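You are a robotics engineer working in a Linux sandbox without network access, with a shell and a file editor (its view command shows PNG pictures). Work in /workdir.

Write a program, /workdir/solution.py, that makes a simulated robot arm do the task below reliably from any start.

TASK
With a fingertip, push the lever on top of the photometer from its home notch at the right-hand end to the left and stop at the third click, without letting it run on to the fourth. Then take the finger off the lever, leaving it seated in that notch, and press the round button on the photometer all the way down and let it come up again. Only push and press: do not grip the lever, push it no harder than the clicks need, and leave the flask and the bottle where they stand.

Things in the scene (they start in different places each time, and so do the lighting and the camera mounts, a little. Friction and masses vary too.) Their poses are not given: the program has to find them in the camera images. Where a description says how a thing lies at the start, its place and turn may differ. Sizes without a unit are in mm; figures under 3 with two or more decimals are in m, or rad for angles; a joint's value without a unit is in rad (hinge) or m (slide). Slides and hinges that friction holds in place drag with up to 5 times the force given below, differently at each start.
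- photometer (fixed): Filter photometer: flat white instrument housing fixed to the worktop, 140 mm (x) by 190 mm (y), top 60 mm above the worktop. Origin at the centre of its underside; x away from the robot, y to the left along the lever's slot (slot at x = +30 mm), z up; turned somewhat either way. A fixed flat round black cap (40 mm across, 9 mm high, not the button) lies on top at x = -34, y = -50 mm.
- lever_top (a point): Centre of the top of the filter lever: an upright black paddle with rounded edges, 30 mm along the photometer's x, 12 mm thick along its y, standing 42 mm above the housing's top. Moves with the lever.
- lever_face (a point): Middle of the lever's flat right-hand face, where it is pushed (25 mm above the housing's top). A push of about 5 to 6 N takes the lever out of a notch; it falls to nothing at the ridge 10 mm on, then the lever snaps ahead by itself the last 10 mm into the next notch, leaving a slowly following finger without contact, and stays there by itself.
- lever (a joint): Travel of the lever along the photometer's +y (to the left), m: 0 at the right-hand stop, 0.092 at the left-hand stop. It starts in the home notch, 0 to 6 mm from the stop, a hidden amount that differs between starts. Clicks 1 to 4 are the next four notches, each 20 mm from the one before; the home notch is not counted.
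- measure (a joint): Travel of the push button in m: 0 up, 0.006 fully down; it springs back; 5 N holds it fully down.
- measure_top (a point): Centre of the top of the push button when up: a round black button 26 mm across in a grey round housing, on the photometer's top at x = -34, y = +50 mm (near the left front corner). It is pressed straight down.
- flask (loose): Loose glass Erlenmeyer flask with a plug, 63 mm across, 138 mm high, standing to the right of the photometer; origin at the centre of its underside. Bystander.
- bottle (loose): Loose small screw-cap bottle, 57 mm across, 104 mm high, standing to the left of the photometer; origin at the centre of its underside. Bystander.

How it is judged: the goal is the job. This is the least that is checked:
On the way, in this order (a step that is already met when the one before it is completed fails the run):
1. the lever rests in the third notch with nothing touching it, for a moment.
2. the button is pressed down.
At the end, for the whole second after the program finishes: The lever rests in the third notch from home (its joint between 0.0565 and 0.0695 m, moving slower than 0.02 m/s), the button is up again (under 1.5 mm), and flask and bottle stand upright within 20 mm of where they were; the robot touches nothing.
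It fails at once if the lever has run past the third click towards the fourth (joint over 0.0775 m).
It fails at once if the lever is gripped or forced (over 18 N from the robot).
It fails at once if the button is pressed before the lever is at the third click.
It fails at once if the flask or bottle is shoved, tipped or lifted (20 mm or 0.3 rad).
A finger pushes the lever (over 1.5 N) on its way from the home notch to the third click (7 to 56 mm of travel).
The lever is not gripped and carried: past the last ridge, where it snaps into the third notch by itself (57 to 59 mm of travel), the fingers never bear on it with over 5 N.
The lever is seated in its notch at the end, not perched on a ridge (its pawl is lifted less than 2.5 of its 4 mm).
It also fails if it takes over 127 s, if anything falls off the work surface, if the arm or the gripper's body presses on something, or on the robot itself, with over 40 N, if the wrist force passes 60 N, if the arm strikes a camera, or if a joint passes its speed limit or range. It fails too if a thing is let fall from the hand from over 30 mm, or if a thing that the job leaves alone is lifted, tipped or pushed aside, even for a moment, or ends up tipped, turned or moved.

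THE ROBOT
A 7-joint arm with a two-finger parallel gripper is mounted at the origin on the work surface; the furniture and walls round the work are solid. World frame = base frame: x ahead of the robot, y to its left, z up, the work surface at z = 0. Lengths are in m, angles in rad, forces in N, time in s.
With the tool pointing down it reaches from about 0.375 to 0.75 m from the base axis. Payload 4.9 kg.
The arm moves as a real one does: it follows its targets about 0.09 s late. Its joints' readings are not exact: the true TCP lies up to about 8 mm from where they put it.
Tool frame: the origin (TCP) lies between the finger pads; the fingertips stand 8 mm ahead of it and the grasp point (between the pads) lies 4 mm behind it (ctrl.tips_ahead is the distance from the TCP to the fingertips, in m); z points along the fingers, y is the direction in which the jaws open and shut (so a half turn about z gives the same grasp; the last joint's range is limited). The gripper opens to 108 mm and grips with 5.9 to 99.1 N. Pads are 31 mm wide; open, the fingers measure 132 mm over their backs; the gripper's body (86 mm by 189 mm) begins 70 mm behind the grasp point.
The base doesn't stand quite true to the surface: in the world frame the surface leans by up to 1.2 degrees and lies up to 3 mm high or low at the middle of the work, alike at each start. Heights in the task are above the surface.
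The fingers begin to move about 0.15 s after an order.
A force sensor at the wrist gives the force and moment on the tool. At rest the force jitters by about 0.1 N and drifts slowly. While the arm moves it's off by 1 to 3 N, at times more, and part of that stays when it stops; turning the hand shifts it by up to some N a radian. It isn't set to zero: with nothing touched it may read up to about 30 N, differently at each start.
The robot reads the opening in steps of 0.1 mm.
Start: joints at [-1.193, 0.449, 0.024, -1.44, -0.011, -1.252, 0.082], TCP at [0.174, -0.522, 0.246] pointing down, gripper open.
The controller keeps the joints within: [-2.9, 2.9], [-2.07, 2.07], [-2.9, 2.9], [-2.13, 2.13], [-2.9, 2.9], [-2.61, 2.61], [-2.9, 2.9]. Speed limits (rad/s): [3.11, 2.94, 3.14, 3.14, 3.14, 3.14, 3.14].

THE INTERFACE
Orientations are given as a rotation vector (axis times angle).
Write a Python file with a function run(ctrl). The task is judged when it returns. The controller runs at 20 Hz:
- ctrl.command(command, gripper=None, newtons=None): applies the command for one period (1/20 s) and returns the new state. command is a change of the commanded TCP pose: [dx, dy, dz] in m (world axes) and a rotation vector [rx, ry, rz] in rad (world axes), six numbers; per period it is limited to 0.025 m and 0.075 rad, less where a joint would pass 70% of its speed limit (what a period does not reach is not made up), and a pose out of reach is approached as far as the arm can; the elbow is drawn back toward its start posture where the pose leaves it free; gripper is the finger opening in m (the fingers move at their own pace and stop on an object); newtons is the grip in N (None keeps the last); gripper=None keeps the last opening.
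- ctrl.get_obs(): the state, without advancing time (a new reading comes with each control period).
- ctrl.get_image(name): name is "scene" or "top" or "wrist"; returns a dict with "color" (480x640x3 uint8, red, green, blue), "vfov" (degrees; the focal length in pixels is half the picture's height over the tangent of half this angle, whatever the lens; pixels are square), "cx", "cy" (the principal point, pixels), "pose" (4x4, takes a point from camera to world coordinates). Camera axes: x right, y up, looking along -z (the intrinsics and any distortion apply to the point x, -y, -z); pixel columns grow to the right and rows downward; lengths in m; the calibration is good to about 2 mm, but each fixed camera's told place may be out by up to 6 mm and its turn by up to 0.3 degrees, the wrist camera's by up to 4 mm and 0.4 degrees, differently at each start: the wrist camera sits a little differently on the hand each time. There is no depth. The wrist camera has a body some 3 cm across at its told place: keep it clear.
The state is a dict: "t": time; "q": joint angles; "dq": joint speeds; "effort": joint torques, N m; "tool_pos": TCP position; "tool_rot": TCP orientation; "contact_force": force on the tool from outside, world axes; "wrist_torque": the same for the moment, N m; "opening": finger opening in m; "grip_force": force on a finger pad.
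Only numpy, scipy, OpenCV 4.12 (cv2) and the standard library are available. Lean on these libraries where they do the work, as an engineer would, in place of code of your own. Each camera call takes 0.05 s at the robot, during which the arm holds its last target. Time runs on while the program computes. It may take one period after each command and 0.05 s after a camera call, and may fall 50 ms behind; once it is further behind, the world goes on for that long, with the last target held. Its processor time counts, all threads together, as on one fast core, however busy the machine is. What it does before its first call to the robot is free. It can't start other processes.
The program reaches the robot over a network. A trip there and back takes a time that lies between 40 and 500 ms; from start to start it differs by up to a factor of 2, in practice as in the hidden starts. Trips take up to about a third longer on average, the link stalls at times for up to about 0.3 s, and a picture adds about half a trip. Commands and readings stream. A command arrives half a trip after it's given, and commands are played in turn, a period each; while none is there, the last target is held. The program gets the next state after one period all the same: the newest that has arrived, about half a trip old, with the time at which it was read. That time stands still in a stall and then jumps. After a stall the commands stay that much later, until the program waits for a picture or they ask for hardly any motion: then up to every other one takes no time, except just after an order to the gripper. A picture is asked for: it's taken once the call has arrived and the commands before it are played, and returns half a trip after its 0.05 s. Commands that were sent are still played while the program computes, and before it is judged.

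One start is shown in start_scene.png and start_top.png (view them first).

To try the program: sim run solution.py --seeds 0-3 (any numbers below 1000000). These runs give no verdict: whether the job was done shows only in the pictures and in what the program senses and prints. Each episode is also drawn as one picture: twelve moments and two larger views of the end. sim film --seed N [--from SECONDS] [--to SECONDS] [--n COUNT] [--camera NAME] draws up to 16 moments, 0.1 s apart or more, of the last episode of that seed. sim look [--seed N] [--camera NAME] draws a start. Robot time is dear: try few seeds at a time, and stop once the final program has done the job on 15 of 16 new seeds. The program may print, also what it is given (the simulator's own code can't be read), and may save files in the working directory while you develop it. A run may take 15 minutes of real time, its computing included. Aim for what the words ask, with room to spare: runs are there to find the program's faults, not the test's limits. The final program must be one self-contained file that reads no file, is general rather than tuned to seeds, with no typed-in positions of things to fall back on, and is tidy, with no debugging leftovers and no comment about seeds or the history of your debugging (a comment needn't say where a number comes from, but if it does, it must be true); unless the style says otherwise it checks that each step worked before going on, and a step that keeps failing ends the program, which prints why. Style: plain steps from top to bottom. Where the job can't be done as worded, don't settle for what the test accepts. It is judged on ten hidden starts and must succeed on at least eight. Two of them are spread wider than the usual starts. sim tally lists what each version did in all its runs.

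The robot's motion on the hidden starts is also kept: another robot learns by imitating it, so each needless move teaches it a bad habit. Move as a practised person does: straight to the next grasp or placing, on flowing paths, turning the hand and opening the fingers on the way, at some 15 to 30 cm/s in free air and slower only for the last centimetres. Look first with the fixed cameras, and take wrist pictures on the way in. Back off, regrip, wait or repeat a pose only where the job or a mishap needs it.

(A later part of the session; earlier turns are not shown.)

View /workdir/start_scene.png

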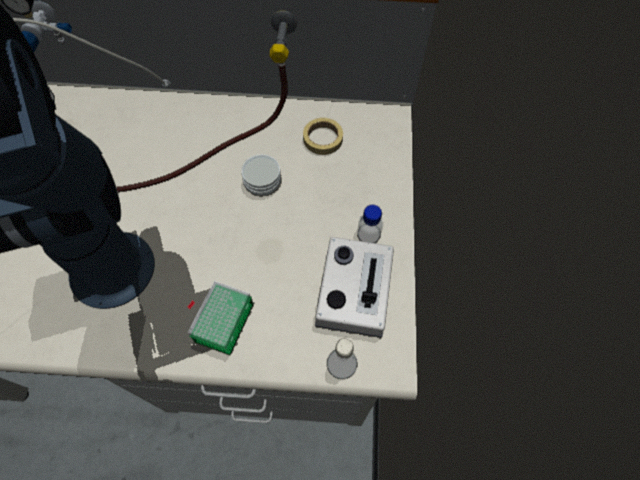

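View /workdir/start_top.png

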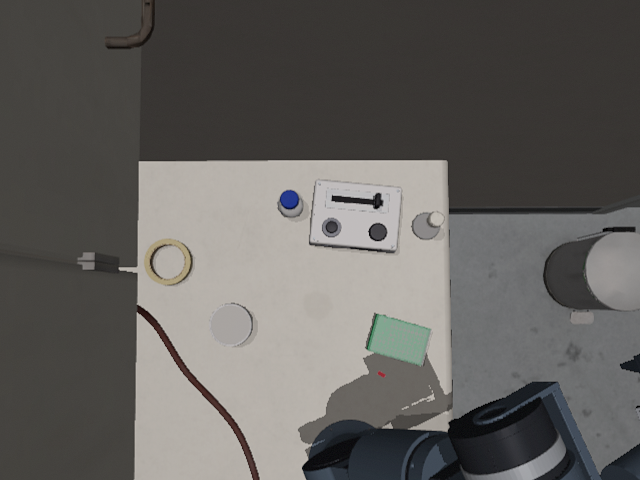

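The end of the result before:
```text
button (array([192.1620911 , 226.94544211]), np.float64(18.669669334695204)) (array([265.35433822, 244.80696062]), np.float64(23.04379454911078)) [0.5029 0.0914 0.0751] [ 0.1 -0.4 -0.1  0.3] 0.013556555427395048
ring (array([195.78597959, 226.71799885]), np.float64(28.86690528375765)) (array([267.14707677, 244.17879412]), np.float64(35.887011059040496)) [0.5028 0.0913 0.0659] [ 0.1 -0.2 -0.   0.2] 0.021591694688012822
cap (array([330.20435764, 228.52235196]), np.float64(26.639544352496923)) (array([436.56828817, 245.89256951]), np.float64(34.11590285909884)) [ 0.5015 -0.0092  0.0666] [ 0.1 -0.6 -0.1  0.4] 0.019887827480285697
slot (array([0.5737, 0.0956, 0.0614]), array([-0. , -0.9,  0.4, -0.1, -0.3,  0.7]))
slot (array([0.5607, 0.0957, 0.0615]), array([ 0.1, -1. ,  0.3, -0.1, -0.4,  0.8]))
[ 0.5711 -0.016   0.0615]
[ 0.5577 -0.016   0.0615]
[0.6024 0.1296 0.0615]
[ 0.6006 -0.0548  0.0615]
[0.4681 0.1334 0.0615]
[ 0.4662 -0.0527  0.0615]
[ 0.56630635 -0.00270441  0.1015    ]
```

```bash
cd /workdir; cat > solution.py <<'E'
"""Push the photometer's filter lever to its third click, then press the button.

The top camera finds the photometer and a wrist picture on the way in refines it.
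Both pushes are made with the closed fingers and measured from the felt contact.
Lengths are in m, angles in rad, forces in N.
"""
import cv2
import numpy as np
from scipy.interpolate import BPoly
from scipy.ndimage import map_coordinates, median_filter
from scipy.optimize import least_squares
from scipy.spatial.transform import Rotation

# The photometer, in a frame at the centre of its top face.
HOUSING_HEIGHT = 0.060
CAP, CAP_RADIUS = np.array([-0.034, -0.050, 0.0065]), 0.020     # z: height of its outline
RING, RING_RADIUS = np.array([-0.034, 0.050, 0.006]), 0.0213
BUTTON, BUTTON_RADIUS = np.array([-0.034, 0.050, 0.015]), 0.0133
BUTTON_TRAVEL = 0.006
SLOT, SLOT_HALF_WIDTH, SLOT_HALF_LENGTH = np.array([0.030, 0.0, 0.0015]), 0.0065, 0.056
LEVER_STOP_Y = -0.046           # middle of the lever at the right-hand stop
LEVER_HALF_WIDTH, LEVER_HALF_THICKNESS, LEVER_HEIGHT = 0.015, 0.006, 0.042
NOTCH_PITCH = 0.020
CLICKS = 3

# The hand.
FINGER_HALF_THICKNESS = 0.012   # from the middle of the shut jaws to a finger's back
CAMERA_OFFSET = np.array([0.070, 0.018, 0.189])     # from the fingertips, hand upright
CAMERA_CLEARANCE = 0.040        # from the camera's centre to the wall

# The motion.
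PERIOD = 0.05
VIEWPOINT = np.array([-0.050, -0.065, 0.120])       # fingertips for the wrist picture
PUSH_HEIGHT = 0.022
PUSH_GAP = 0.014                # free run before the lever
PUSH_STROKE = (CLICKS - 0.25) * NOTCH_PITCH         # half way from the last ridge to its notch
PRESS_GAP = 0.010               # free run before the button


class StepFailed(Exception):
    """A step did not work; the message says why."""


def require(condition, reason):
    if not condition:
        raise StepFailed(reason)


# ---------------------------------------------------------------- vision

def to_world(pose, points):
    """Photometer frame to world frame; pose is (x, y, z, yaw)."""
    return np.asarray(points) @ Rotation.from_euler("z", pose[3]).as_matrix().T + pose[:3]


def project(image, points):
    """World points to pixels (column, row)."""
    local = (points - image["pose"][:3, 3]) @ image["pose"][:3, :3]
    focal = image["color"].shape[0] / 2 / np.tan(np.radians(image["vfov"]) / 2)
    return [image["cx"], image["cy"]] + focal * local[..., :2] * [-1, 1] / local[..., 2:]


def brightness(image, pixels):
    """Log brightness at the pixels, so that contrast is the same in light and in shadow."""
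    grey = cv2.cvtColor(image["color"], cv2.COLOR_RGB2GRAY).astype(np.float32)
    return np.log(map_coordinates(grey, [pixels[..., 1], pixels[..., 0]], order=1, mode="nearest") + 20)


def grid(half_x, half_y, step, z):
    """Points of a level grid round the origin; rows run along x."""
    nx, ny = round(half_x / step), round(half_y / step)
    x, y = np.mgrid[-nx:nx + 1, -ny:ny + 1] * step
    return np.dstack([x, y, np.full_like(x, z)])


def match_photometer(image, guess, reach, turn, step):
    """Search round a guessed pose for the pattern of cap, button and slot."""
    half_x, half_y = 0.064, 0.084
    face = grid(half_x, half_y, step, CAP[2])
    pattern = np.ones(face.shape[:2], np.float32)
    for centre, radius, shade in ((CAP, CAP_RADIUS, 0), (RING, RING_RADIUS, 0.6), (BUTTON, BUTTON_RADIUS, 0)):
        pattern[np.linalg.norm((face - centre)[..., :2], axis=2) < radius] = shade
    pattern[np.all(abs(face - SLOT)[..., :2] < [SLOT_HALF_WIDTH, SLOT_HALF_LENGTH], axis=2)] = 0

    area = grid(half_x + reach, half_y + reach, step, CAP[2])
    best_score, best_pose = -1, None
    for yaw in guess[3] + np.arange(-turn, turn + 1e-6, 0.06):
        pose = np.r_[guess[:3], yaw]
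        plan = brightness(image, project(image, to_world(pose, area)))
        _, score, _, (col, row) = cv2.minMaxLoc(cv2.matchTemplate(plan, pattern, cv2.TM_CCOEFF_NORMED))
        if score > best_score:
            x, y, _ = to_world(pose, area[row + len(pattern) // 2, col + len(pattern[0]) // 2])
            best_score, best_pose = score, np.array([x, y, guess[2], yaw])
    require(best_score > 0.5, f"the photometer was not found (match {best_score:.2f})")
    return best_pose


def outline_model():
    """Points on the dark features' outlines, with their outward normals."""
    angles = np.linspace(0, 2 * np.pi, 36, endpoint=False)
    around = np.c_[np.cos(angles), np.sin(angles), 0 * angles]
    points = [CAP + CAP_RADIUS * around, RING + RING_RADIUS * around, BUTTON + BUTTON_RADIUS * around]
    normals = [around] * 3
    for side in (-1, 1):
        points.append(SLOT + np.linspace([side * SLOT_HALF_WIDTH, -0.025, 0], [side * SLOT_HALF_WIDTH, 0.052, 0], 20))
        normals.append(np.tile([side, 0, 0], (20, 1)))
    points.append(SLOT + np.linspace([-0.004, SLOT_HALF_LENGTH, 0], [0.004, SLOT_HALF_LENGTH, 0], 6))
    normals.append(np.tile([0, 1, 0], (6, 1)))
    return np.vstack(points), np.vstack(normals)


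def fit_photometer(image, pose):
    """Refine the pose, height included, by fitting the outlines to edges in a close picture."""
    points, normals = outline_model()
    for window in (6, 4, 3):
        pixels = project(image, to_world(pose, points))
        outward = project(image, to_world(pose, points + 0.001 * normals)) - pixels
        outward /= np.linalg.norm(outward, axis=1, keepdims=True)
        offsets = np.arange(-window, window + 0.1, 0.25)
        profiles = brightness(image, pixels[:, None] + outward[:, None] * offsets[:, None])
        rise = profiles[:, 6:] - profiles[:, :-6]
        edges = pixels + outward * offsets[3 + rise.argmax(axis=1), None]
        seen = rise.max(axis=1) > 0.15

        def misfit(trial):
            return np.sum((project(image, to_world(trial, points)) - edges) * outward, axis=1)[seen]

        fit = least_squares(misfit, pose, loss="cauchy", f_scale=0.7, x_scale=[0.001, 0.001, 0.003, 0.01])
        pose = fit.x
    share = np.sum(abs(fit.fun) < 1.5) / len(points)
    require(share > 0.6, f"only {share:.0%} of the photometer's outlines fit the wrist picture")
    return pose


def find_lever(image, pose):
    """The lever's travel: where its silhouette covers dark pixels and no light ones."""
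    corner = 0.005
    block = np.array([[SLOT[0] + sx * (LEVER_HALF_WIDTH - inset), LEVER_STOP_Y + sy * (LEVER_HALF_THICKNESS - inset), z]
                      for sx in (-1, 1) for sy in (-1, 1)
                      for z, inset in ((corner, 0.001), (LEVER_HEIGHT - corner, 0.001), (LEVER_HEIGHT, 0.004))])
    along = np.linspace([0, -0.02, 0], [0, 0.05, 0], 30) + SLOT
    dark = np.median(brightness(image, project(image, to_world(pose, along))))
    light = np.percentile(brightness(image, project(image, to_world(pose, along + [0.022, 0, 0]))), 30)
    is_dark = cv2.cvtColor(image["color"], cv2.COLOR_RGB2GRAY) + 20.0 < np.exp((dark + light) / 2)

    travels, cover = np.arange(-0.010, 0.102, 0.0005), []
    for travel in travels:
        hull = cv2.convexHull(np.round(project(image, to_world(pose, block + [0, travel, 0]))).astype(np.int32))
        left, top, width, height = cv2.boundingRect(hull)
        window = is_dark[max(top, 0):top + height, max(left, 0):left + width]
        mask = cv2.fillConvexPoly(np.zeros(window.shape, np.uint8), hull - [max(left, 0), max(top, 0)], 1)
        cover.append(np.count_nonzero(window & (mask > 0)) / max(np.count_nonzero(mask), 1))
    cover = np.array(cover)
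    require(cover.max() > 0.85, "the lever was not found in the wrist picture")
    return travels[cover > cover.max() - 0.02].mean()


def find_wall(image, pose):
    """World x of the wall: where the light worktop ends behind the photometer."""
    strip = grid(0.15, 0.20, 0.002, 0.0) + [pose[0] + 0.20, pose[1], 0]
    profile = np.median(brightness(image, project(image, strip)), axis=1)
    return strip[2 + np.argmin(profile[4:] - profile[:-4]), 0, 0]


# ---------------------------------------------------------------- motion

class Hand:
    """Moves the tips of the shut fingers and keeps track of where they were sent."""

    def __init__(self, ctrl):
        self.ctrl = ctrl
        self.resync()

    def resync(self):
        """Take the pose of the resting arm as the commanded pose."""
        state = self.ctrl.get_obs()
        self.tip, self.rotation = self.tip_of(state), Rotation.from_rotvec(state["tool_rot"])

    def tip_of(self, state):
        return state["tool_pos"] + Rotation.from_rotvec(state["tool_rot"]).apply([0, 0, self.ctrl.tips_ahead])

    def step(self, tip, rotation):
        ahead = [0, 0, self.ctrl.tips_ahead]
        shift = tip - rotation.apply(ahead) - (self.tip - self.rotation.apply(ahead))
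        turn = (rotation * self.rotation.inv()).as_rotvec()
        self.tip, self.rotation = tip, rotation
        state = self.ctrl.command(np.r_[shift, turn], gripper=0.0)
        LOG.append(np.r_[state["t"], self.tip, self.tip_of(state), state["contact_force"], state["q"]])  # DEV
        return state

    def hold(self, seconds):
        for _ in range(round(seconds / PERIOD)):
            state = self.step(self.tip, self.rotation)
        return state

    def glide(self, controls, rotation, speed, end_speed=0.0):
        """Follow a Bezier curve from rest to the last control point, turning on the way."""
        along = np.linspace(0, 1, 100)
        curve = BPoly(np.vstack([self.tip, controls])[:, None], [0, 1])
        length = np.r_[0, np.cumsum(np.linalg.norm(np.diff(curve(along), axis=0), axis=1))]
        steps = int(np.ceil((length[-1] / speed + 0.4) / PERIOD))
        distance = BPoly.from_derivatives([0, steps * PERIOD], [[0, 0], [length[-1], end_speed]])
        start, turn = self.rotation, (rotation * self.rotation.inv()).as_rotvec()
        for done in distance(np.arange(1, steps + 1) * PERIOD):
            self.step(curve(np.interp(done, length, along)), Rotation.from_rotvec(turn * done / length[-1]) * start)

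    def look(self):
        """A wrist picture, taken once the arm has caught up with its commands."""
        self.hold(0.15)
        image = self.ctrl.get_image("wrist")
        PICS.append(image)  # DEV
        return image


def upright(yaw, lean=0.0):
    """Fingers down, jaws along the slot, the hand leaning back toward the robot by lean."""
    return Rotation.from_euler("xyz", [np.pi, -lean, yaw])


class Stroke:
    """A straight push from the present pose, with a record of force against distance."""

    def __init__(self, hand, direction):
        self.hand, self.direction, self.start = hand, direction, hand.tip
        self.sent = 0.0
        self.distances, self.forces = [], []

    def advance(self, goal, speed):
        """Move one period toward the goal distance and record the newest reading."""
        self.sent += np.clip(goal - self.sent, -speed * PERIOD, speed * PERIOD)
        state = self.hand.step(self.start + self.sent * self.direction, self.hand.rotation)
        offset = self.hand.tip_of(state) - self.start
        distance = offset @ self.direction
        if distance > -0.004 and np.linalg.norm(offset - distance * self.direction) < 0.005:
            self.distances.append(distance)
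            self.forces.append(-state["contact_force"] @ self.direction)
E
cat > tail0.py <<'E'

LOG=[];PICS=[]
def run(ctrl):
    import pickle,time
    top=ctrl.get_image("top");PICS.append(top)
    pose=match_photometer(top,np.array([.52,0,HOUSING_HEIGHT,0]),.26,.72,.004);wall=find_wall(top,pose);print(pose,wall)
    hand=Hand(ctrl)
    hand.glide([to_world(pose,VIEWPOINT)],upright(pose[3]),.28)
    im=hand.look();print(hand.tip-hand.tip_of(ctrl.get_obs()));hand.resync()
    pose=fit_photometer(im,match_photometer(im,pose,.03,.12,.002));home=find_lever(im,pose);print(pose,home)
    y=LEVER_STOP_Y+home-LEVER_HALF_THICKNESS-FINGER_HALF_THICKNESS-PUSH_GAP
    st=np.array([.03,y,PUSH_HEIGHT])
    cam=max(to_world(pose,st+CAMERA_OFFSET+[0,d,0])[0] for d in (0,.07))
    lean=np.clip((cam+CAMERA_CLEARANCE-wall)/CAMERA_OFFSET[2],0,.3);print(lean)
    hand.glide(to_world(pose,[st+[0,-.005,.06],st+[0,-.008,0],st]),upright(pose[3],lean),.15,.03)
    marks=[len(LOG)]
    s=Stroke(hand,to_world(pose,[0,1,0])-pose[:3])
    for i in range(50):s.advance(PUSH_GAP+PUSH_STROKE,.03)
    hand.hold(.8);marks.append(len(LOG))
    b=BUTTON+[0,0,PRESS_GAP]
    hand.glide(to_world(pose,[[.0,-.01,.05],[-.034,-.01,.05],b+[0,0,.03],b]),upright(pose[3]),.15)
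    im=hand.look();print(find_lever(im,pose))
    marks.append(len(LOG))
    s=Stroke(hand,np.array([0,0,-1.]))
    for i in range(200):
        s.advance(.022,.003)
        if len(s.forces)>5 and s.forces[-1]-s.forces[3]>6.5:break
    hand.hold(1)
    hand.glide([hand.tip+[0,0,.04]],hand.rotation,.15);hand.hold(.8)
    pickle.dump((np.array(LOG),PICS,marks,pose),open('d/r_%d.pkl'%(time.time()*1000),'wb'))
E
cat solution.py tail0.py > t0.py; python3 -c "
from t0 import *
import pickle,glob,time
for f in sorted(glob.glob('d/[ch]*')):
    D=pickle.load(open(f,'rb'));t=time.time();p=match_photometer(D['top'],np.array([.52,0,.06,0]),.26,.72,.004);print(p,find_wall(D['top'],p),time.time()-t)
for n in 'ab':
    t=time.time();im=D[n+'wrist'];q=fit_photometer(im,match_photometer(im,p,.03,.12,.002));print(q,find_lever(im,q),find_lever(D['dwrist'],q),time.time()-t)
"
```

```text
[ 0.46713537  0.06278002  0.06       -0.12      ] 0.6731353654569475 0.1410059928894043
[ 0.47679527  0.00923857  0.06       -0.12      ] 0.6647952688515856 0.11803841590881348
[5.40000000e-01 4.40000000e-02 6.00000000e-02 6.66133815e-16] 0.6719999999999999 0.1166086196899414
[ 0.53565729  0.04073274  0.06035479 -0.01686903] 0.0035000000000000118 0.00150000000000001 0.097625732421875
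[ 0.53627918  0.04071539  0.06089103 -0.01326933] 0.002750000000000011 0.0020000000000000104 0.08582234382629395
```

```bash
cd /workdir; sim run t0.py --seeds 7,1 || sim run t0.py --seeds 7; python3 -c "import matplotlib"; cat > pr.py <<'E'
import pickle,glob,sys,numpy as np
np.set_printoptions(precision=2,suppress=True,linewidth=200)
for f in sorted(glob.glob('d/r_*'))[-int(sys.argv[1]):]:
    L,P,m,pose=pickle.load(open(f,'rb'));c,s=np.cos(pose[3]),np.sin(pose[3]);R=np.array([[c,-s,0],[s,c,0],[0,0,1]])
    print(f,m)
    for i in list(range(m[0]-6,m[1]+6))+list(range(m[2]-2,len(L)-10,2)):
        l=L[i];print(i,'%.2f'%l[0],(l[1:4]-pose[:3])@R*1e3,(l[4:7]-pose[:3])@R*1e3,(l[7:10]-L[0,7:10])@R)
E
python3 pr.py 2
```

```text
seed 7: ran (17.87 s)
  peaks (forces smoothed over 0.04 s; joint_speed as a share of its limit): {'wrist_N': 32.35, 'joint_speed': 0.2}
  printed:
    [5.40000000e-01 4.40000000e-02 6.00000000e-02 6.66133815e-16] 0.6719999999999999
    [ 0.00010793  0.00088276 -0.00070446]
    [ 0.53586287  0.04039582  0.06046357 -0.01427319] 0.0035000000000000118
    0.021404042038410377
    0.06250000000000007
seed 1: ran (18.29 s)
  peaks (forces smoothed over 0.04 s; joint_speed as a share of its limit): {'wrist_N': 32.27, 'joint_speed': 0.2}
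  printed:
    [ 0.47679527  0.00923857  0.06       -0.12      ] 0.6647952688515856
    [ 8.23206298e-05  7.52772478e-04 -6.07997571e-04]
    [ 0.47822124  0.00160792  0.06139883 -0.12541916] 0.006250000000000013
    0.0
    0.06625000000000007
seed 1 drawn, picture: /workdir/pics/film_5_1.png
seed 7 drawn, picture: /workdir/pics/film_5_7.png
2 run
d/r_1799217433397.pkl [80, 146, 173]
74 4.76 [ 27.46 -78.72  38.06] [ -3.04 -71.68  89.56] [-0.76  0.46  0.08]
75 4.81 [ 28.58 -78.5   33.24] [  1.76 -72.86  84.37] [-0.78  0.76  0.68]
76 4.86 [ 29.33 -78.04  29.02] [  6.32 -73.98  78.88] [-0.69  0.28 -0.42]
77 4.92 [ 29.77 -77.27  25.52] [ 11.25 -75.13  72.19] [-0.85 -0.43  0.26]
78 4.96 [ 29.97 -76.11  22.97] [ 14.45 -75.9   67.25] [-0.51  0.34  0.66]
79 5.00 [ 30.  -74.5  22. ] [ 17.34 -76.56  62.27] [-0.19  0.39  0.68]
80 5.06 [ 30. -73.  22.] [ 20.83 -77.29  55.26] [-0.71  0.31 -0.3 ]
81 5.12 [ 30.  -71.5  22. ] [ 23.71 -77.77  48.43] [-0.37  0.53  0.13]
82 5.17 [ 30. -70.  22.] [ 25.64 -78.    42.84] [-0.2  -0.5  -0.82]
83 5.20 [ 30.  -68.5  22. ] [ 26.71 -78.02  39.31] [-0.58 -0.09 -0.38]
84 5.25 [ 30. -67.  22.] [ 28.29 -77.93  34.58] [-0.03 -0.17  0.04]
85 5.31 [ 30.  -65.5  22. ] [ 29.71 -77.68  29.77] [-0.5  -0.42 -0.5 ]
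86 5.36 [ 30. -64.  22.] [ 30.22 -77.07  26.25] [-0.15 -0.55 -0.77]
87 5.42 [ 30.  -62.5  22. ] [ 30.13 -75.68  23.2 ] [-0.33  0.1  -0.62]
88 5.47 [ 30. -61.  22.] [ 29.96 -74.16  21.95] [-0.39  0.34 -0.59]
89 5.52 [ 30.  -59.5  22. ] [ 29.94 -72.46  21.72] [-0.56  0.51  0.15]
90 5.57 [ 30. -58.  22.] [ 29.82 -70.8   21.75] [-0.62  0.48 -0.44]
91 5.62 [ 30.  -56.5  22. ] [ 29.73 -69.23  21.87] [-0.79  0.15 -0.19]
92 5.67 [ 30. -55.  22.] [ 29.87 -67.71  22.08] [-0.38 -0.09 -0.22]
93 5.72 [ 30.  -53.5  22. ] [ 30.11 -66.21  22.31] [-0.46 -0.04 -0.09]
94 5.77 [ 30. -52.  22.] [ 30.2  -64.76  22.34] [-0.8   0.06  0.33]
95 5.81 [ 30.  -50.5  22. ] [ 30.21 -63.56  22.3 ] [-0.71  0.06  0.07]
96 5.86 [ 30. -49.  22.] [ 30.19 -62.06  22.16] [-0.8   0.34  0.42]
97 5.92 [ 30.  -47.5  22. ] [ 30.23 -61.17  22.17] [-1.71 -7.14  2.25]
98 5.97 [ 30. -46.  22.] [ 30.19 -60.82  22.2 ] [-0.61 -7.76  1.47]
99 6.02 [ 30.  -44.5  22. ] [ 30.16 -59.81  22.2 ] [-0.22 -7.    1.11]
100 6.07 [ 30. -43.  22.] [ 30.18 -58.17  22.16] [-0.64 -5.54  1.38]
101 6.12 [ 30.  -41.5  22. ] [ 30.21 -56.28  22.15] [-0.81 -4.75  1.69]
102 6.16 [ 30. -40.  22.] [ 30.2  -54.64  22.11] [-0.75 -3.43  1.86]
103 6.21 [ 30.  -38.5  22. ] [ 30.22 -52.6   22.08] [-1.11 -2.15  2.23]
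104 6.27 [ 30. -37.  22.] [ 30.24 -50.18  22.02] [-0.81 -1.03  1.8 ]
105 6.32 [ 30.  -35.5  22. ] [ 30.23 -48.18  21.92] [-0.49 -0.18  0.61]
106 6.37 [ 30. -34.  22.] [ 30.17 -46.28  21.77] [-0.55  0.47  0.06]
107 6.42 [ 30.  -32.5  22. ] [ 30.14 -44.7   21.68] [-0.62  0.18  0.17]
108 6.46 [ 30. -31.  22.] [ 30.12 -43.52  21.64] [-0.49  0.14 -0.02]
109 6.51 [ 30.  -29.5  22. ] [ 30.14 -42.11  21.64] [-0.78  0.16  0.08]
110 6.57 [ 30. -28.  22.] [ 30.19 -41.26  21.71] [-0.56 -7.37 -0.84]
111 6.62 [ 30.  -26.5  22. ] [ 30.17 -41.02  21.76] [ 0.43 -8.04 -1.6 ]
112 6.66 [ 30. -25.  22.] [ 30.17 -40.26  21.76] [ 0.55 -7.28 -1.34]
113 6.72 [ 30.  -23.5  22. ] [ 30.17 -38.46  21.71] [-0.58 -5.95 -1.07]
114 6.77 [ 30. -22.  22.] [ 30.2  -36.59  21.71] [-0.49 -4.78 -0.92]
115 6.82 [ 30.  -20.5  22. ] [ 30.21 -34.61  21.68] [-0.42 -3.72 -0.91]
116 6.86 [ 30. -19.  22.] [ 30.21 -32.95  21.66] [-0.23 -2.69 -0.96]
117 6.91 [ 30.  -17.5  22. ] [ 30.21 -30.9   21.64] [-0.49 -1.44 -1.37]
118 6.97 [ 30. -16.  22.] [ 30.23 -28.6   21.64] [-0.97 -0.4  -0.09]
119 7.02 [ 30.  -14.5  22. ] [ 30.34 -26.76  21.73] [-0.7   0.42  0.19]
120 7.07 [ 30. -13.  22.] [ 30.39 -25.14  21.8 ] [-0.8   0.21  0.09]
121 7.11 [ 30.  -11.5  22. ] [ 30.36 -23.94  21.82] [-0.48  0.27  0.11]
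122 7.17 [ 30. -10.  22.] [ 30.32 -22.35  21.85] [-0.6   0.12 -0.03]
123 7.22 [30.  -8.5 22. ] [ 30.28 -21.38  21.86] [ 0.29 -6.53  0.2 ]
124 7.26 [30. -7. 22.] [ 30.26 -21.13  21.91] [ 0.6  -7.52 -1.67]
125 7.32 [30.  -5.5 22. ] [ 30.24 -20.5   21.91] [ 0.77 -7.2  -0.71]
126 7.37 [30.  -5.5 22. ] [ 30.26 -19.1   21.9 ] [ 0.53 -5.92 -0.9 ]
127 7.42 [30.  -5.5 22. ] [ 30.28 -17.27  21.87] [-0.01 -5.01 -0.77]
128 7.46 [30.  -5.5 22. ] [ 30.28 -15.65  21.85] [ 0.22 -3.93 -0.74]
129 7.51 [30.  -5.5 22. ] [ 30.29 -13.65  21.82] [-0.07 -3.12 -0.62]
130 7.56 [30.  -5.5 22. ] [ 30.29 -11.6   21.8 ] [ 0.39 -1.83 -0.61]
131 7.61 [30.  -5.5 22. ] [30.33 -9.57 21.81] [ 0.16 -0.59 -0.42]
132 7.66 [30.  -5.5 22. ] [30.25 -7.64 21.78] [-0.22  0.65 -0.09]
133 7.72 [30.  -5.5 22. ] [30.12 -5.68 21.76] [-0.43  0.45 -0.14]
134 7.76 [30.  -5.5 22. ] [30.11 -4.59 21.74] [-0.61  0.74 -0.07]
135 7.82 [30.  -5.5 22. ] [30.11 -3.98 21.74] [-0.44  0.77 -0.01]
136 7.87 [30.  -5.5 22. ] [30.1  -4.09 21.74] [-0.44  0.49  0.12]
137 7.92 [30.  -5.5 22. ] [30.1  -4.42 21.76] [-0.57  0.26  0.1 ]
138 7.97 [30.  -5.5 22. ] [30.13 -4.71 21.77] [-0.56  0.22  0.23]
139 8.02 [30.  -5.5 22. ] [30.12 -4.89 21.77] [-0.61  0.23  0.17]
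140 8.06 [30.  -5.5 22. ] [30.14 -4.95 21.78] [-0.57  0.27  0.04]
141 8.12 [30.  -5.5 22. ] [30.16 -4.97 21.79] [-0.59  0.24 -0.07]
142 8.16 [30.  -5.5 22. ] [30.15 -4.91 21.77] [-0.61  0.28 -0.03]
143 8.21 [30.  -5.5 22. ] [30.14 -4.91 21.78] [-0.62  0.25  0.02]
144 8.27 [30.  -5.5 22. ] [30.13 -4.89 21.77] [-0.61  0.11  0.08]
145 8.32 [30.  -5.5 22. ] [30.13 -4.84 21.77] [-0.69  0.2  -0.06]
146 8.37 [29.56 -5.57 22.41] [30.16 -4.84 21.8 ] [-0.5   0.18 -0.13]
147 8.41 [28.29 -5.75 23.56] [30.15 -4.85 21.77] [-0.6   0.34 -0.05]
148 8.47 [26.22 -6.03 25.35] [30.16 -4.84 21.78] [-0.46  0.22 -0.12]
149 8.52 [23.38 -6.37 27.65] [30.15 -4.83 21.77] [-0.47  0.09 -0.02]
150 8.57 [19.79 -6.7  30.33] [30.14 -4.83 21.76] [-0.56  0.14  0.11]
151 8.62 [15.48 -6.92 33.25] [30.15 -4.84 21.79] [-0.52  0.19  0.02]
171 9.61 [-34.  50.  25.] [-31.67  36.91  44.23] [-1.32  1.32  0.71]
173 10.32 [-34.    50.    24.85] [-34.24  50.28  24.46] [-0.57  0.4   0.02]
175 10.43 [-34.    50.    24.55] [-34.09  50.38  24.62] [-0.49  0.33 -0.03]
177 10.52 [-34.    50.    24.25] [-34.    50.47  24.68] [-0.47  0.37  0.06]
179 10.61 [-34.    50.    23.95] [-33.93  50.53  24.72] [-0.5   0.42  0.1 ]
181 10.72 [-34.    50.    23.65] [-33.91  50.66  24.73] [-0.72  0.38  0.05]
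183 10.82 [-34.    50.    23.35] [-33.74  50.92  24.82] [-0.65  0.4  -0.03]
185 10.93 [-34.    50.    23.05] [-33.59  50.82  24.86] [-0.51  0.39  0.04]
187 11.03 [-34.    50.    22.75] [-33.62  50.78  24.44] [-0.33  0.43 -0.02]
189 11.12 [-34.    50.    22.45] [-33.77  50.75  23.89] [-0.55  0.51 -0.19]
191 11.22 [-34.    50.    22.15] [-33.81  50.72  23.39] [-0.64  0.24  0.05]
193 11.32 [-34.    50.    21.85] [-33.84  50.71  23.03] [-0.52  0.16  0.05]
195 11.37 [-34.    50.    21.55] [-33.84  50.7   22.88] [-0.49  0.23 -0.08]
197 11.37 [-34.    50.    21.25] [-33.84  50.7   22.88] [-0.49  0.23 -0.08]
199 11.37 [-34.    50.    20.95] [-33.84  50.7   22.88] [-0.49  0.23 -0.08]
201 11.72 [-34.    50.    20.65] [-33.84  50.68  21.96] [-0.58  0.01  1.89]
203 11.81 [-34.    50.    20.35] [-33.85  50.7   21.94] [-0.69  0.07  1.84]
205 11.93 [-34.    50.    20.05] [-33.84  50.66  21.89] [-0.62  0.04  1.93]
207 12.03 [-34.    50.    19.75] [-33.84  50.69  21.59] [-0.67  0.29  2.05]
209 12.11 [-34.    50.    19.45] [-33.83  50.65  21.32] [-0.75  0.27  2.22]
211 12.22 [-34.    50.    19.15] [-33.86  50.67  20.97] [-0.59  0.06  2.44]
213 12.32 [-34.    50.    18.85] [-33.85  50.67  20.64] [-0.81  0.12  2.52]
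215 12.43 [-34.    50.    18.55] [-33.85  50.65  20.36] [-0.91  0.02  2.69]
217 12.52 [-34.    50.    18.25] [-33.84  50.65  20.08] [-1.05  0.11  2.84]
219 12.62 [-34.    50.    17.95] [-33.84  50.65  19.79] [-1.    0.1   3.01]
221 12.72 [-34.    50.    17.65] [-33.86  50.65  19.47] [-1.02  0.18  3.29]
223 12.82 [-34.    50.    17.35] [-33.83  50.64  19.16] [-1.19  0.17  3.54]
225 12.93 [-34.    50.    17.05] [-33.87  50.65  18.85] [-1.28  0.18  3.66]
227 13.02 [-34.    50.    16.75] [-33.85  50.65  18.6 ] [-1.23  0.07  3.82]
229 13.12 [-34.    50.    16.45] [-33.84  50.65  18.29] [-1.72  0.02  4.02]
231 13.22 [-34.    50.    16.15] [-33.84  50.65  17.99] [-1.94 -0.09  4.17]
233 13.32 [-34.    50.    15.85] [-33.84  50.62  17.72] [-1.95 -0.35  4.34]
235 13.42 [-34.    50.    15.55] [-33.84  50.68  17.43] [-2.38 -0.36  4.46]
237 13.53 [-34.    50.    15.25] [-33.83  50.62  17.11] [-2.73 -0.48  4.65]
239 13.62 [-34.    50.    14.95] [-33.81  50.65  16.86] [-3.01 -0.56  4.87]
241 13.72 [-34.   50.   14.8] [-33.83  50.62  16.68] [-3.98 -0.24 10.58]
243 13.82 [-34.   50.   14.8] [-33.82  50.6   16.63] [-4.51 -0.11 13.32]
245 13.93 [-34.   50.   14.8] [-33.81  50.61  16.57] [-5.19  0.02 17.19]
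247 14.03 [-34.   50.   14.8] [-33.82  50.61  16.49] [-5.85  0.49 20.85]
249 14.12 [-34.   50.   14.8] [-33.81  50.59  16.43] [-6.51  0.56 24.55]
251 14.22 [-34.   50.   14.8] [-33.82  50.59  16.36] [-7.34  0.68 28.19]
253 14.32 [-34.   50.   14.8] [-33.79  50.58  16.33] [-7.92  0.81 31.3 ]
255 14.43 [-34.   50.   14.8] [-33.79  50.58  16.33] [-7.79  0.77 30.91]
257 14.53 [-34.   50.   14.8] [-33.82  50.57  16.31] [-8.03  0.78 30.97]
259 14.62 [-34.   50.   14.8] [-33.82  50.58  16.3 ] [-8.02  0.66 31.15]
261 14.72 [-34.    50.    15.38] [-33.8   50.57  16.32] [-8.09  0.68 31.21]
263 14.82 [-34.    50.    19.52] [-33.8   50.57  16.32] [-8.21  0.58 31.28]
265 14.93 [-34.    50.    26.46] [-33.8   50.57  16.32] [-8.37  0.7  31.28]
267 15.03 [-34.   50.   34.8] [-33.81  50.57  16.31] [-8.44  0.66 31.4 ]
269 15.12 [-34.    50.    43.14] [-33.79  50.59  16.34] [-8.77  0.47 30.57]
271 15.22 [-34.    50.    50.08] [-33.84  50.61  16.69] [-3.52 -0.02 10.98]
273 15.32 [-34.    50.    54.22] [-33.86  50.68  20.01] [ 0.62 -0.57  2.21]
275 15.42 [-34.   50.   54.8] [-34.15  50.75  26.67] [-0.59  0.52 -0.36]
277 15.52 [-34.   50.   54.8] [-33.97  50.99  35.6 ] [-0.78  0.63  0.22]
279 15.62 [-34.   50.   54.8] [-33.79  51.09  43.99] [-0.66 -0.16 -0.29]
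d/r_1799217433996.pkl [77, 143, 170]
71 4.88 [ 27.34 -75.91  37.64] [-15.5  -66.2   96.98] [0.08 0.72 0.28]
72 4.92 [ 28.5  -75.71  32.97] [-11.23 -67.19  93.69] [-0.17  0.98 -0.2 ]
73 4.98 [ 29.29 -75.25  28.86] [ -5.15 -68.62  88.49] [-0.17  0.28  0.95]
74 5.03 [ 29.76 -74.5   25.45] [ -0.11 -69.8   83.53] [0.06 0.58 0.56]
75 5.09 [ 29.97 -73.35  22.96] [  5.4  -71.17  77.28] [0.06 1.03 0.43]
76 5.13 [ 30.   -71.75  22.  ] [  9.08 -72.03  72.61] [0.78 0.99 0.29]
77 5.18 [ 30.   -70.25  22.  ] [ 13.17 -72.98  66.86] [0.47 0.85 0.56]
78 5.23 [ 30.   -68.75  22.  ] [ 16.81 -73.81  61.  ] [ 0.6   1.67 -0.28]
79 5.28 [ 30.   -67.25  22.  ] [ 19.96 -74.47  55.14] [ 0.22  0.42 -0.47]
80 5.33 [ 30.   -65.75  22.  ] [ 22.58 -74.97  49.42] [ 0.05  0.55 -0.16]
81 5.38 [ 30.   -64.25  22.  ] [ 24.76 -75.27  43.94] [ 0.21  0.42 -0.69]
82 5.43 [ 30.   -62.75  22.  ] [ 26.46 -75.37  38.79] [ 0.57  0.67 -0.69]
83 5.48 [ 30.   -61.25  22.  ] [ 27.77 -75.23  34.08] [ 0.13  0.98 -0.38]
84 5.53 [ 30.   -59.75  22.  ] [ 28.95 -74.91  29.99] [ 0.53  0.86 -0.09]
85 5.58 [ 30.   -58.25  22.  ] [ 29.97 -74.41  26.64] [ 0.65  0.92 -0.38]
86 5.63 [ 30.   -56.75  22.  ] [ 30.4  -73.46  24.03] [ 0.58  0.99 -0.42]
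87 5.68 [ 30.   -55.25  22.  ] [ 30.23 -72.03  22.42] [ 0.19  0.89 -0.87]
88 5.74 [ 30.   -53.75  22.  ] [ 30.04 -70.12  21.87] [ 0.09  1.08 -0.3 ]
89 5.78 [ 30.   -52.25  22.  ] [ 29.88 -68.74  21.88] [ 0.41  0.98 -0.  ]
90 5.84 [ 30.   -50.75  22.  ] [ 29.69 -66.89  21.99] [ 0.23  0.85 -0.1 ]
91 5.89 [ 30.   -49.25  22.  ] [ 29.85 -65.38  22.27] [-0.02  0.91 -0.23]
92 5.93 [ 30.   -47.75  22.  ] [ 30.01 -64.12  22.39] [ 0.18  0.92 -0.03]
93 5.99 [ 30.   -46.25  22.  ] [ 30.15 -62.41  22.45] [-0.3   0.54  0.04]
94 6.03 [ 30.   -44.75  22.  ] [ 30.16 -61.41  22.4 ] [ 0.19  0.78 -0.  ]
95 6.08 [ 30.   -43.25  22.  ] [ 30.22 -60.52  22.4 ] [-0.71 -7.    3.76]
96 6.13 [ 30.   -41.75  22.  ] [ 30.19 -59.99  22.4 ] [-0.26 -6.85  3.  ]
97 6.17 [ 30.   -40.25  22.  ] [ 30.17 -59.07  22.4 ] [-0.67 -6.34  3.28]
98 6.24 [ 30.   -38.75  22.  ] [ 30.2  -56.89  22.36] [-1.   -4.4   3.91]
99 6.28 [ 30.   -37.25  22.  ] [ 30.23 -55.33  22.36] [-0.99 -3.64  3.48]
100 6.33 [ 30.   -35.75  22.  ] [ 30.22 -53.78  22.33] [-1.24 -2.85  3.29]
101 6.38 [ 30.   -34.25  22.  ] [ 30.25 -51.49  22.27] [-1.01 -1.6   2.47]
102 6.42 [ 30.   -32.75  22.  ] [ 30.26 -49.86  22.18] [ 0.   -0.41  1.92]
103 6.47 [ 30.   -31.25  22.  ] [ 30.26 -47.91  22.05] [0.43 0.18 0.38]
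104 6.53 [ 30.   -29.75  22.  ] [ 30.28 -45.77  21.9 ] [ 0.3   1.05 -0.05]
105 6.58 [ 30.   -28.25  22.  ] [ 30.28 -44.13  21.81] [0.14 0.98 0.07]
106 6.63 [ 30.   -26.75  22.  ] [ 30.25 -42.7   21.77] [0.4  0.84 0.02]
107 6.68 [ 30.   -25.25  22.  ] [ 30.2  -41.33  21.78] [-0.05  0.56 -0.03]
108 6.74 [ 30.   -23.75  22.  ] [ 30.15 -40.53  21.87] [ 1.53 -7.19 -2.3 ]
109 6.78 [ 30.   -22.25  22.  ] [ 30.15 -40.27  21.87] [ 1.55 -7.26 -2.97]
110 6.83 [ 30.   -20.75  22.  ] [ 30.15 -39.14  21.87] [ 1.44 -6.16 -2.5 ]
111 6.88 [ 30.   -19.25  22.  ] [ 30.14 -37.56  21.84] [ 1.53 -4.95 -2.08]
112 6.92 [ 30.   -17.75  22.  ] [ 30.17 -36.02  21.83] [ 0.91 -3.89 -1.84]
113 6.98 [ 30.   -16.25  22.  ] [ 30.17 -33.82  21.8 ] [ 1.16 -2.88 -1.8 ]
114 7.03 [ 30.   -14.75  22.  ] [ 30.17 -32.22  21.78] [ 1.14 -2.06 -1.86]
115 7.09 [ 30.   -13.25  22.  ] [ 30.2  -29.65  21.78] [ 0.94 -0.61 -1.37]
116 7.13 [ 30.   -11.75  22.  ] [ 30.16 -28.11  21.82] [ 0.36  0.48 -0.23]
117 7.18 [ 30.   -10.25  22.  ] [ 30.1  -26.29  21.85] [-0.21  0.98 -0.31]
118 7.23 [30.   -8.75 22.  ] [ 30.07 -24.68  21.88] [ 0.2   0.65 -0.31]
119 7.28 [30.   -7.25 22.  ] [ 30.08 -23.21  21.91] [ 0.3   0.49 -0.13]
120 7.33 [30.   -5.75 22.  ] [ 30.07 -21.81  21.9 ] [0.   0.74 0.2 ]
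121 7.38 [30.   -4.25 22.  ] [ 30.06 -20.78  21.95] [ 0.86 -6.4   0.43]
122 7.43 [30.   -2.75 22.  ] [ 30.03 -20.36  21.97] [ 1.32 -7.07 -1.49]
123 7.48 [30.   -2.75 22.  ] [ 30.03 -19.62  21.97] [ 1.22 -6.77 -0.73]
124 7.53 [30.   -2.75 22.  ] [ 30.06 -18.17  21.96] [ 0.93 -5.65 -0.85]
125 7.58 [30.   -2.75 22.  ] [ 30.03 -16.7   21.94] [ 0.79 -4.55 -0.64]
126 7.63 [30.   -2.75 22.  ] [ 30.05 -14.47  21.91] [ 0.71 -3.19 -0.78]
127 7.69 [30.   -2.75 22.  ] [ 30.08 -12.2   21.9 ] [ 0.74 -2.32 -0.67]
128 7.73 [30.   -2.75 22.  ] [ 30.06 -10.61  21.86] [ 0.61 -1.3  -0.3 ]
129 7.78 [30.   -2.75 22.  ] [30.08 -8.69 21.83] [ 0.6  -0.53 -0.5 ]
130 7.83 [30.   -2.75 22.  ] [30.07 -6.83 21.83] [-0.1   1.04  0.34]
131 7.88 [30.   -2.75 22.  ] [30.06 -5.15 21.86] [ 0.25  1.   -0.16]
132 7.93 [30.   -2.75 22.  ] [30.04 -3.66 21.86] [0.23 0.66 0.22]
133 7.98 [30.   -2.75 22.  ] [30.06 -2.38 21.88] [0.24 1.06 0.27]
134 8.03 [30.   -2.75 22.  ] [30.05 -1.68 21.87] [0.24 1.19 0.02]
135 8.08 [30.   -2.75 22.  ] [30.04 -1.61 21.85] [0.27 0.95 0.18]
136 8.12 [30.   -2.75 22.  ] [30.01 -1.8  21.85] [0.46 0.86 0.09]
137 8.18 [30.   -2.75 22.  ] [30.04 -2.1  21.88] [ 0.43  0.82 -0.  ]
138 8.24 [30.   -2.75 22.  ] [30.05 -2.29 21.89] [0.2  0.84 0.06]
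139 8.28 [30.   -2.75 22.  ] [30.06 -2.33 21.88] [0.14 0.85 0.06]
140 8.32 [30.   -2.75 22.  ] [30.1  -2.34 21.9 ] [0.27 0.93 0.15]
141 8.38 [30.   -2.75 22.  ] [30.09 -2.33 21.88] [0.25 0.88 0.15]
142 8.43 [30.   -2.75 22.  ] [30.09 -2.29 21.88] [0.27 1.   0.03]
143 8.48 [29.57 -2.85 22.4 ] [30.07 -2.27 21.88] [0.28 0.89 0.01]
144 8.53 [28.31 -3.15 23.54] [30.03 -2.26 21.86] [ 0.22  0.9  -0.  ]
145 8.58 [26.27 -3.6  25.31] [30.08 -2.23 21.88] [0.2  0.93 0.11]
146 8.63 [23.46 -4.16 27.59] [30.06 -2.22 21.88] [0.15 0.89 0.14]
147 8.68 [19.91 -4.75 30.25] [30.06 -2.21 21.88] [0.2  0.9  0.05]
148 8.74 [15.63 -5.26 33.15] [30.06 -2.19 21.86] [0.24 0.85 0.1 ]
168 9.73 [-34.  50.  25.] [-28.23  23.03  48.09] [0.16 0.79 0.54]
170 10.61 [-34.    50.    24.85] [-34.19  50.21  24.68] [ 0.43  1.01 -0.03]
172 10.72 [-34.    50.    24.55] [-34.08  50.3   24.78] [ 0.24  0.89 -0.02]
174 10.81 [-34.    50.    24.25] [-34.03  50.37  24.83] [ 0.24  0.9  -0.01]
176 10.91 [-34.    50.    23.95] [-33.98  50.43  24.85] [0.44 0.96 0.05]
178 11.01 [-34.    50.    23.65] [-33.93  50.44  24.87] [ 0.3   0.89 -0.05]
180 11.11 [-34.    50.    23.35] [-33.92  50.55  24.88] [0.35 0.87 0.08]
182 11.21 [-34.    50.    23.05] [-33.8   50.89  24.95] [0.31 0.91 0.13]
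184 11.30 [-34.    50.    22.75] [-33.68  50.8   24.95] [ 0.25  0.88 -0.  ]
186 11.41 [-34.    50.    22.45] [-33.73  50.68  24.48] [ 0.45  0.87 -0.22]
188 11.51 [-34.    50.    22.15] [-33.83  50.67  23.94] [ 0.45  0.72 -0.14]
190 11.61 [-34.    50.    21.85] [-33.91  50.6   23.52] [ 0.18  0.85 -0.02]
192 11.71 [-34.    50.    21.55] [-33.9   50.57  23.18] [ 0.35  0.76 -0.07]
194 11.82 [-34.    50.    21.25] [-33.91  50.56  22.83] [ 0.31  0.83 -0.06]
196 11.92 [-34.    50.    20.95] [-33.94  50.57  22.51] [ 0.19  0.86 -0.02]
198 12.01 [-34.    50.    20.65] [-33.93  50.53  22.27] [0.17 0.69 1.38]
200 12.11 [-34.    50.    20.35] [-33.92  50.54  22.  ] [-0.05  0.73  1.44]
202 12.21 [-34.    50.    20.05] [-33.94  50.54  21.69] [-0.1  0.9  1.8]
204 12.31 [-34.    50.    19.75] [-33.93  50.54  21.36] [-0.08  0.87  1.89]
206 12.41 [-34.    50.    19.45] [-33.93  50.55  21.06] [-0.25  0.72  2.26]
208 12.51 [-34.    50.    19.15] [-33.91  50.55  20.77] [-0.28  0.82  2.55]
210 12.61 [-34.    50.    18.85] [-33.94  50.54  20.46] [-0.29  0.9   2.68]
212 12.71 [-34.    50.    18.55] [-33.95  50.53  20.16] [-0.3   0.74  3.03]
214 12.82 [-34.    50.    18.25] [-33.95  50.54  19.81] [-0.33  0.82  3.01]
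216 12.91 [-34.    50.    17.95] [-33.94  50.53  19.55] [-0.33  0.79  3.04]
218 13.01 [-34.    50.    17.65] [-33.92  50.52  19.26] [-0.46  0.55  3.34]
220 13.11 [-34.    50.    17.35] [-33.94  50.53  18.94] [-0.5   0.82  3.53]
222 13.21 [-34.    50.    17.05] [-33.95  50.51  18.65] [-0.54  0.61  3.85]
224 13.31 [-34.    50.    16.75] [-33.92  50.52  18.36] [-0.45  0.66  3.81]
226 13.40 [-34.    50.    16.45] [-33.95  50.5   18.07] [-0.62  0.47  4.02]
228 13.51 [-34.    50.    16.15] [-33.96  50.51  17.76] [-0.8   0.52  4.29]
230 13.61 [-34.    50.    15.85] [-33.93  50.51  17.47] [-0.77  0.32  4.29]
232 13.71 [-34.    50.    15.55] [-33.94  50.52  17.17] [-1.1   0.26  4.42]
234 13.80 [-34.    50.    15.25] [-33.93  50.51  16.9 ] [-1.22  0.17  4.56]
236 13.91 [-34.    50.    14.95] [-33.93  50.53  16.59] [-1.51  0.02  4.69]
238 14.00 [-34.    50.    14.65] [-33.92  50.5   16.33] [-2.11 -0.02  7.  ]
240 14.11 [-34.    50.    14.65] [-33.94  50.5   16.23] [-2.85  0.4  12.74]
242 14.21 [-34.    50.    14.65] [-33.91  50.48  16.17] [-3.55  0.66 16.96]
244 14.31 [-34.    50.    14.65] [-33.93  50.46  16.08] [-4.24  0.91 21.4 ]
246 14.42 [-34.    50.    14.65] [-33.92  50.48  16.  ] [-5.42  0.94 25.46]
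248 14.51 [-34.    50.    14.65] [-33.9   50.46  15.95] [-6.2   1.19 29.32]
250 14.61 [-34.    50.    14.65] [-33.9   50.46  15.92] [-6.78  1.07 30.93]
252 14.71 [-34.    50.    14.65] [-33.9   50.46  15.92] [-6.53  1.04 30.37]
254 14.81 [-34.    50.    14.65] [-33.9   50.46  15.92] [-6.62  0.98 30.47]
256 14.91 [-34.    50.    14.65] [-33.91  50.48  15.92] [-6.83  1.   30.74]
258 15.00 [-34.    50.    14.65] [-33.88  50.46  15.93] [-6.86  0.98 30.78]
260 15.11 [-34.    50.    16.87] [-33.89  50.46  15.92] [-6.98  0.94 30.85]
262 15.21 [-34.    50.    22.58] [-33.9   50.47  15.91] [-7.16  0.89 30.98]
264 15.31 [-34.    50.    30.39] [-33.89  50.49  15.92] [-7.18  0.98 31.11]
266 15.41 [-34.    50.    38.91] [-33.89  50.46  15.91] [-7.3   0.89 31.25]
268 15.51 [-34.    50.    46.72] [-33.88  50.47  15.92] [-7.46  1.   31.43]
270 15.61 [-34.    50.    52.43] [-33.9   50.47  16.03] [-5.6   1.04 24.17]
272 15.70 [-34.    50.    54.65] [-33.96  50.53  17.37] [ 0.44 -0.76  3.  ]
274 15.81 [-34.    50.    54.65] [-34.07  50.65  23.46] [ 0.39  1.07 -1.02]
276 15.91 [-34.    50.    54.65] [-34.29  50.84  32.06] [ 0.18  0.96 -0.41]
278 16.01 [-34.    50.    54.65] [-33.84  50.92  41.19] [0.45 0.41 0.2 ]
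Traceback (most recent call last):
  File "<string>", line 1, in <module>
    import matplotlib
ModuleNotFoundError: No module named 'matplotlib'
```

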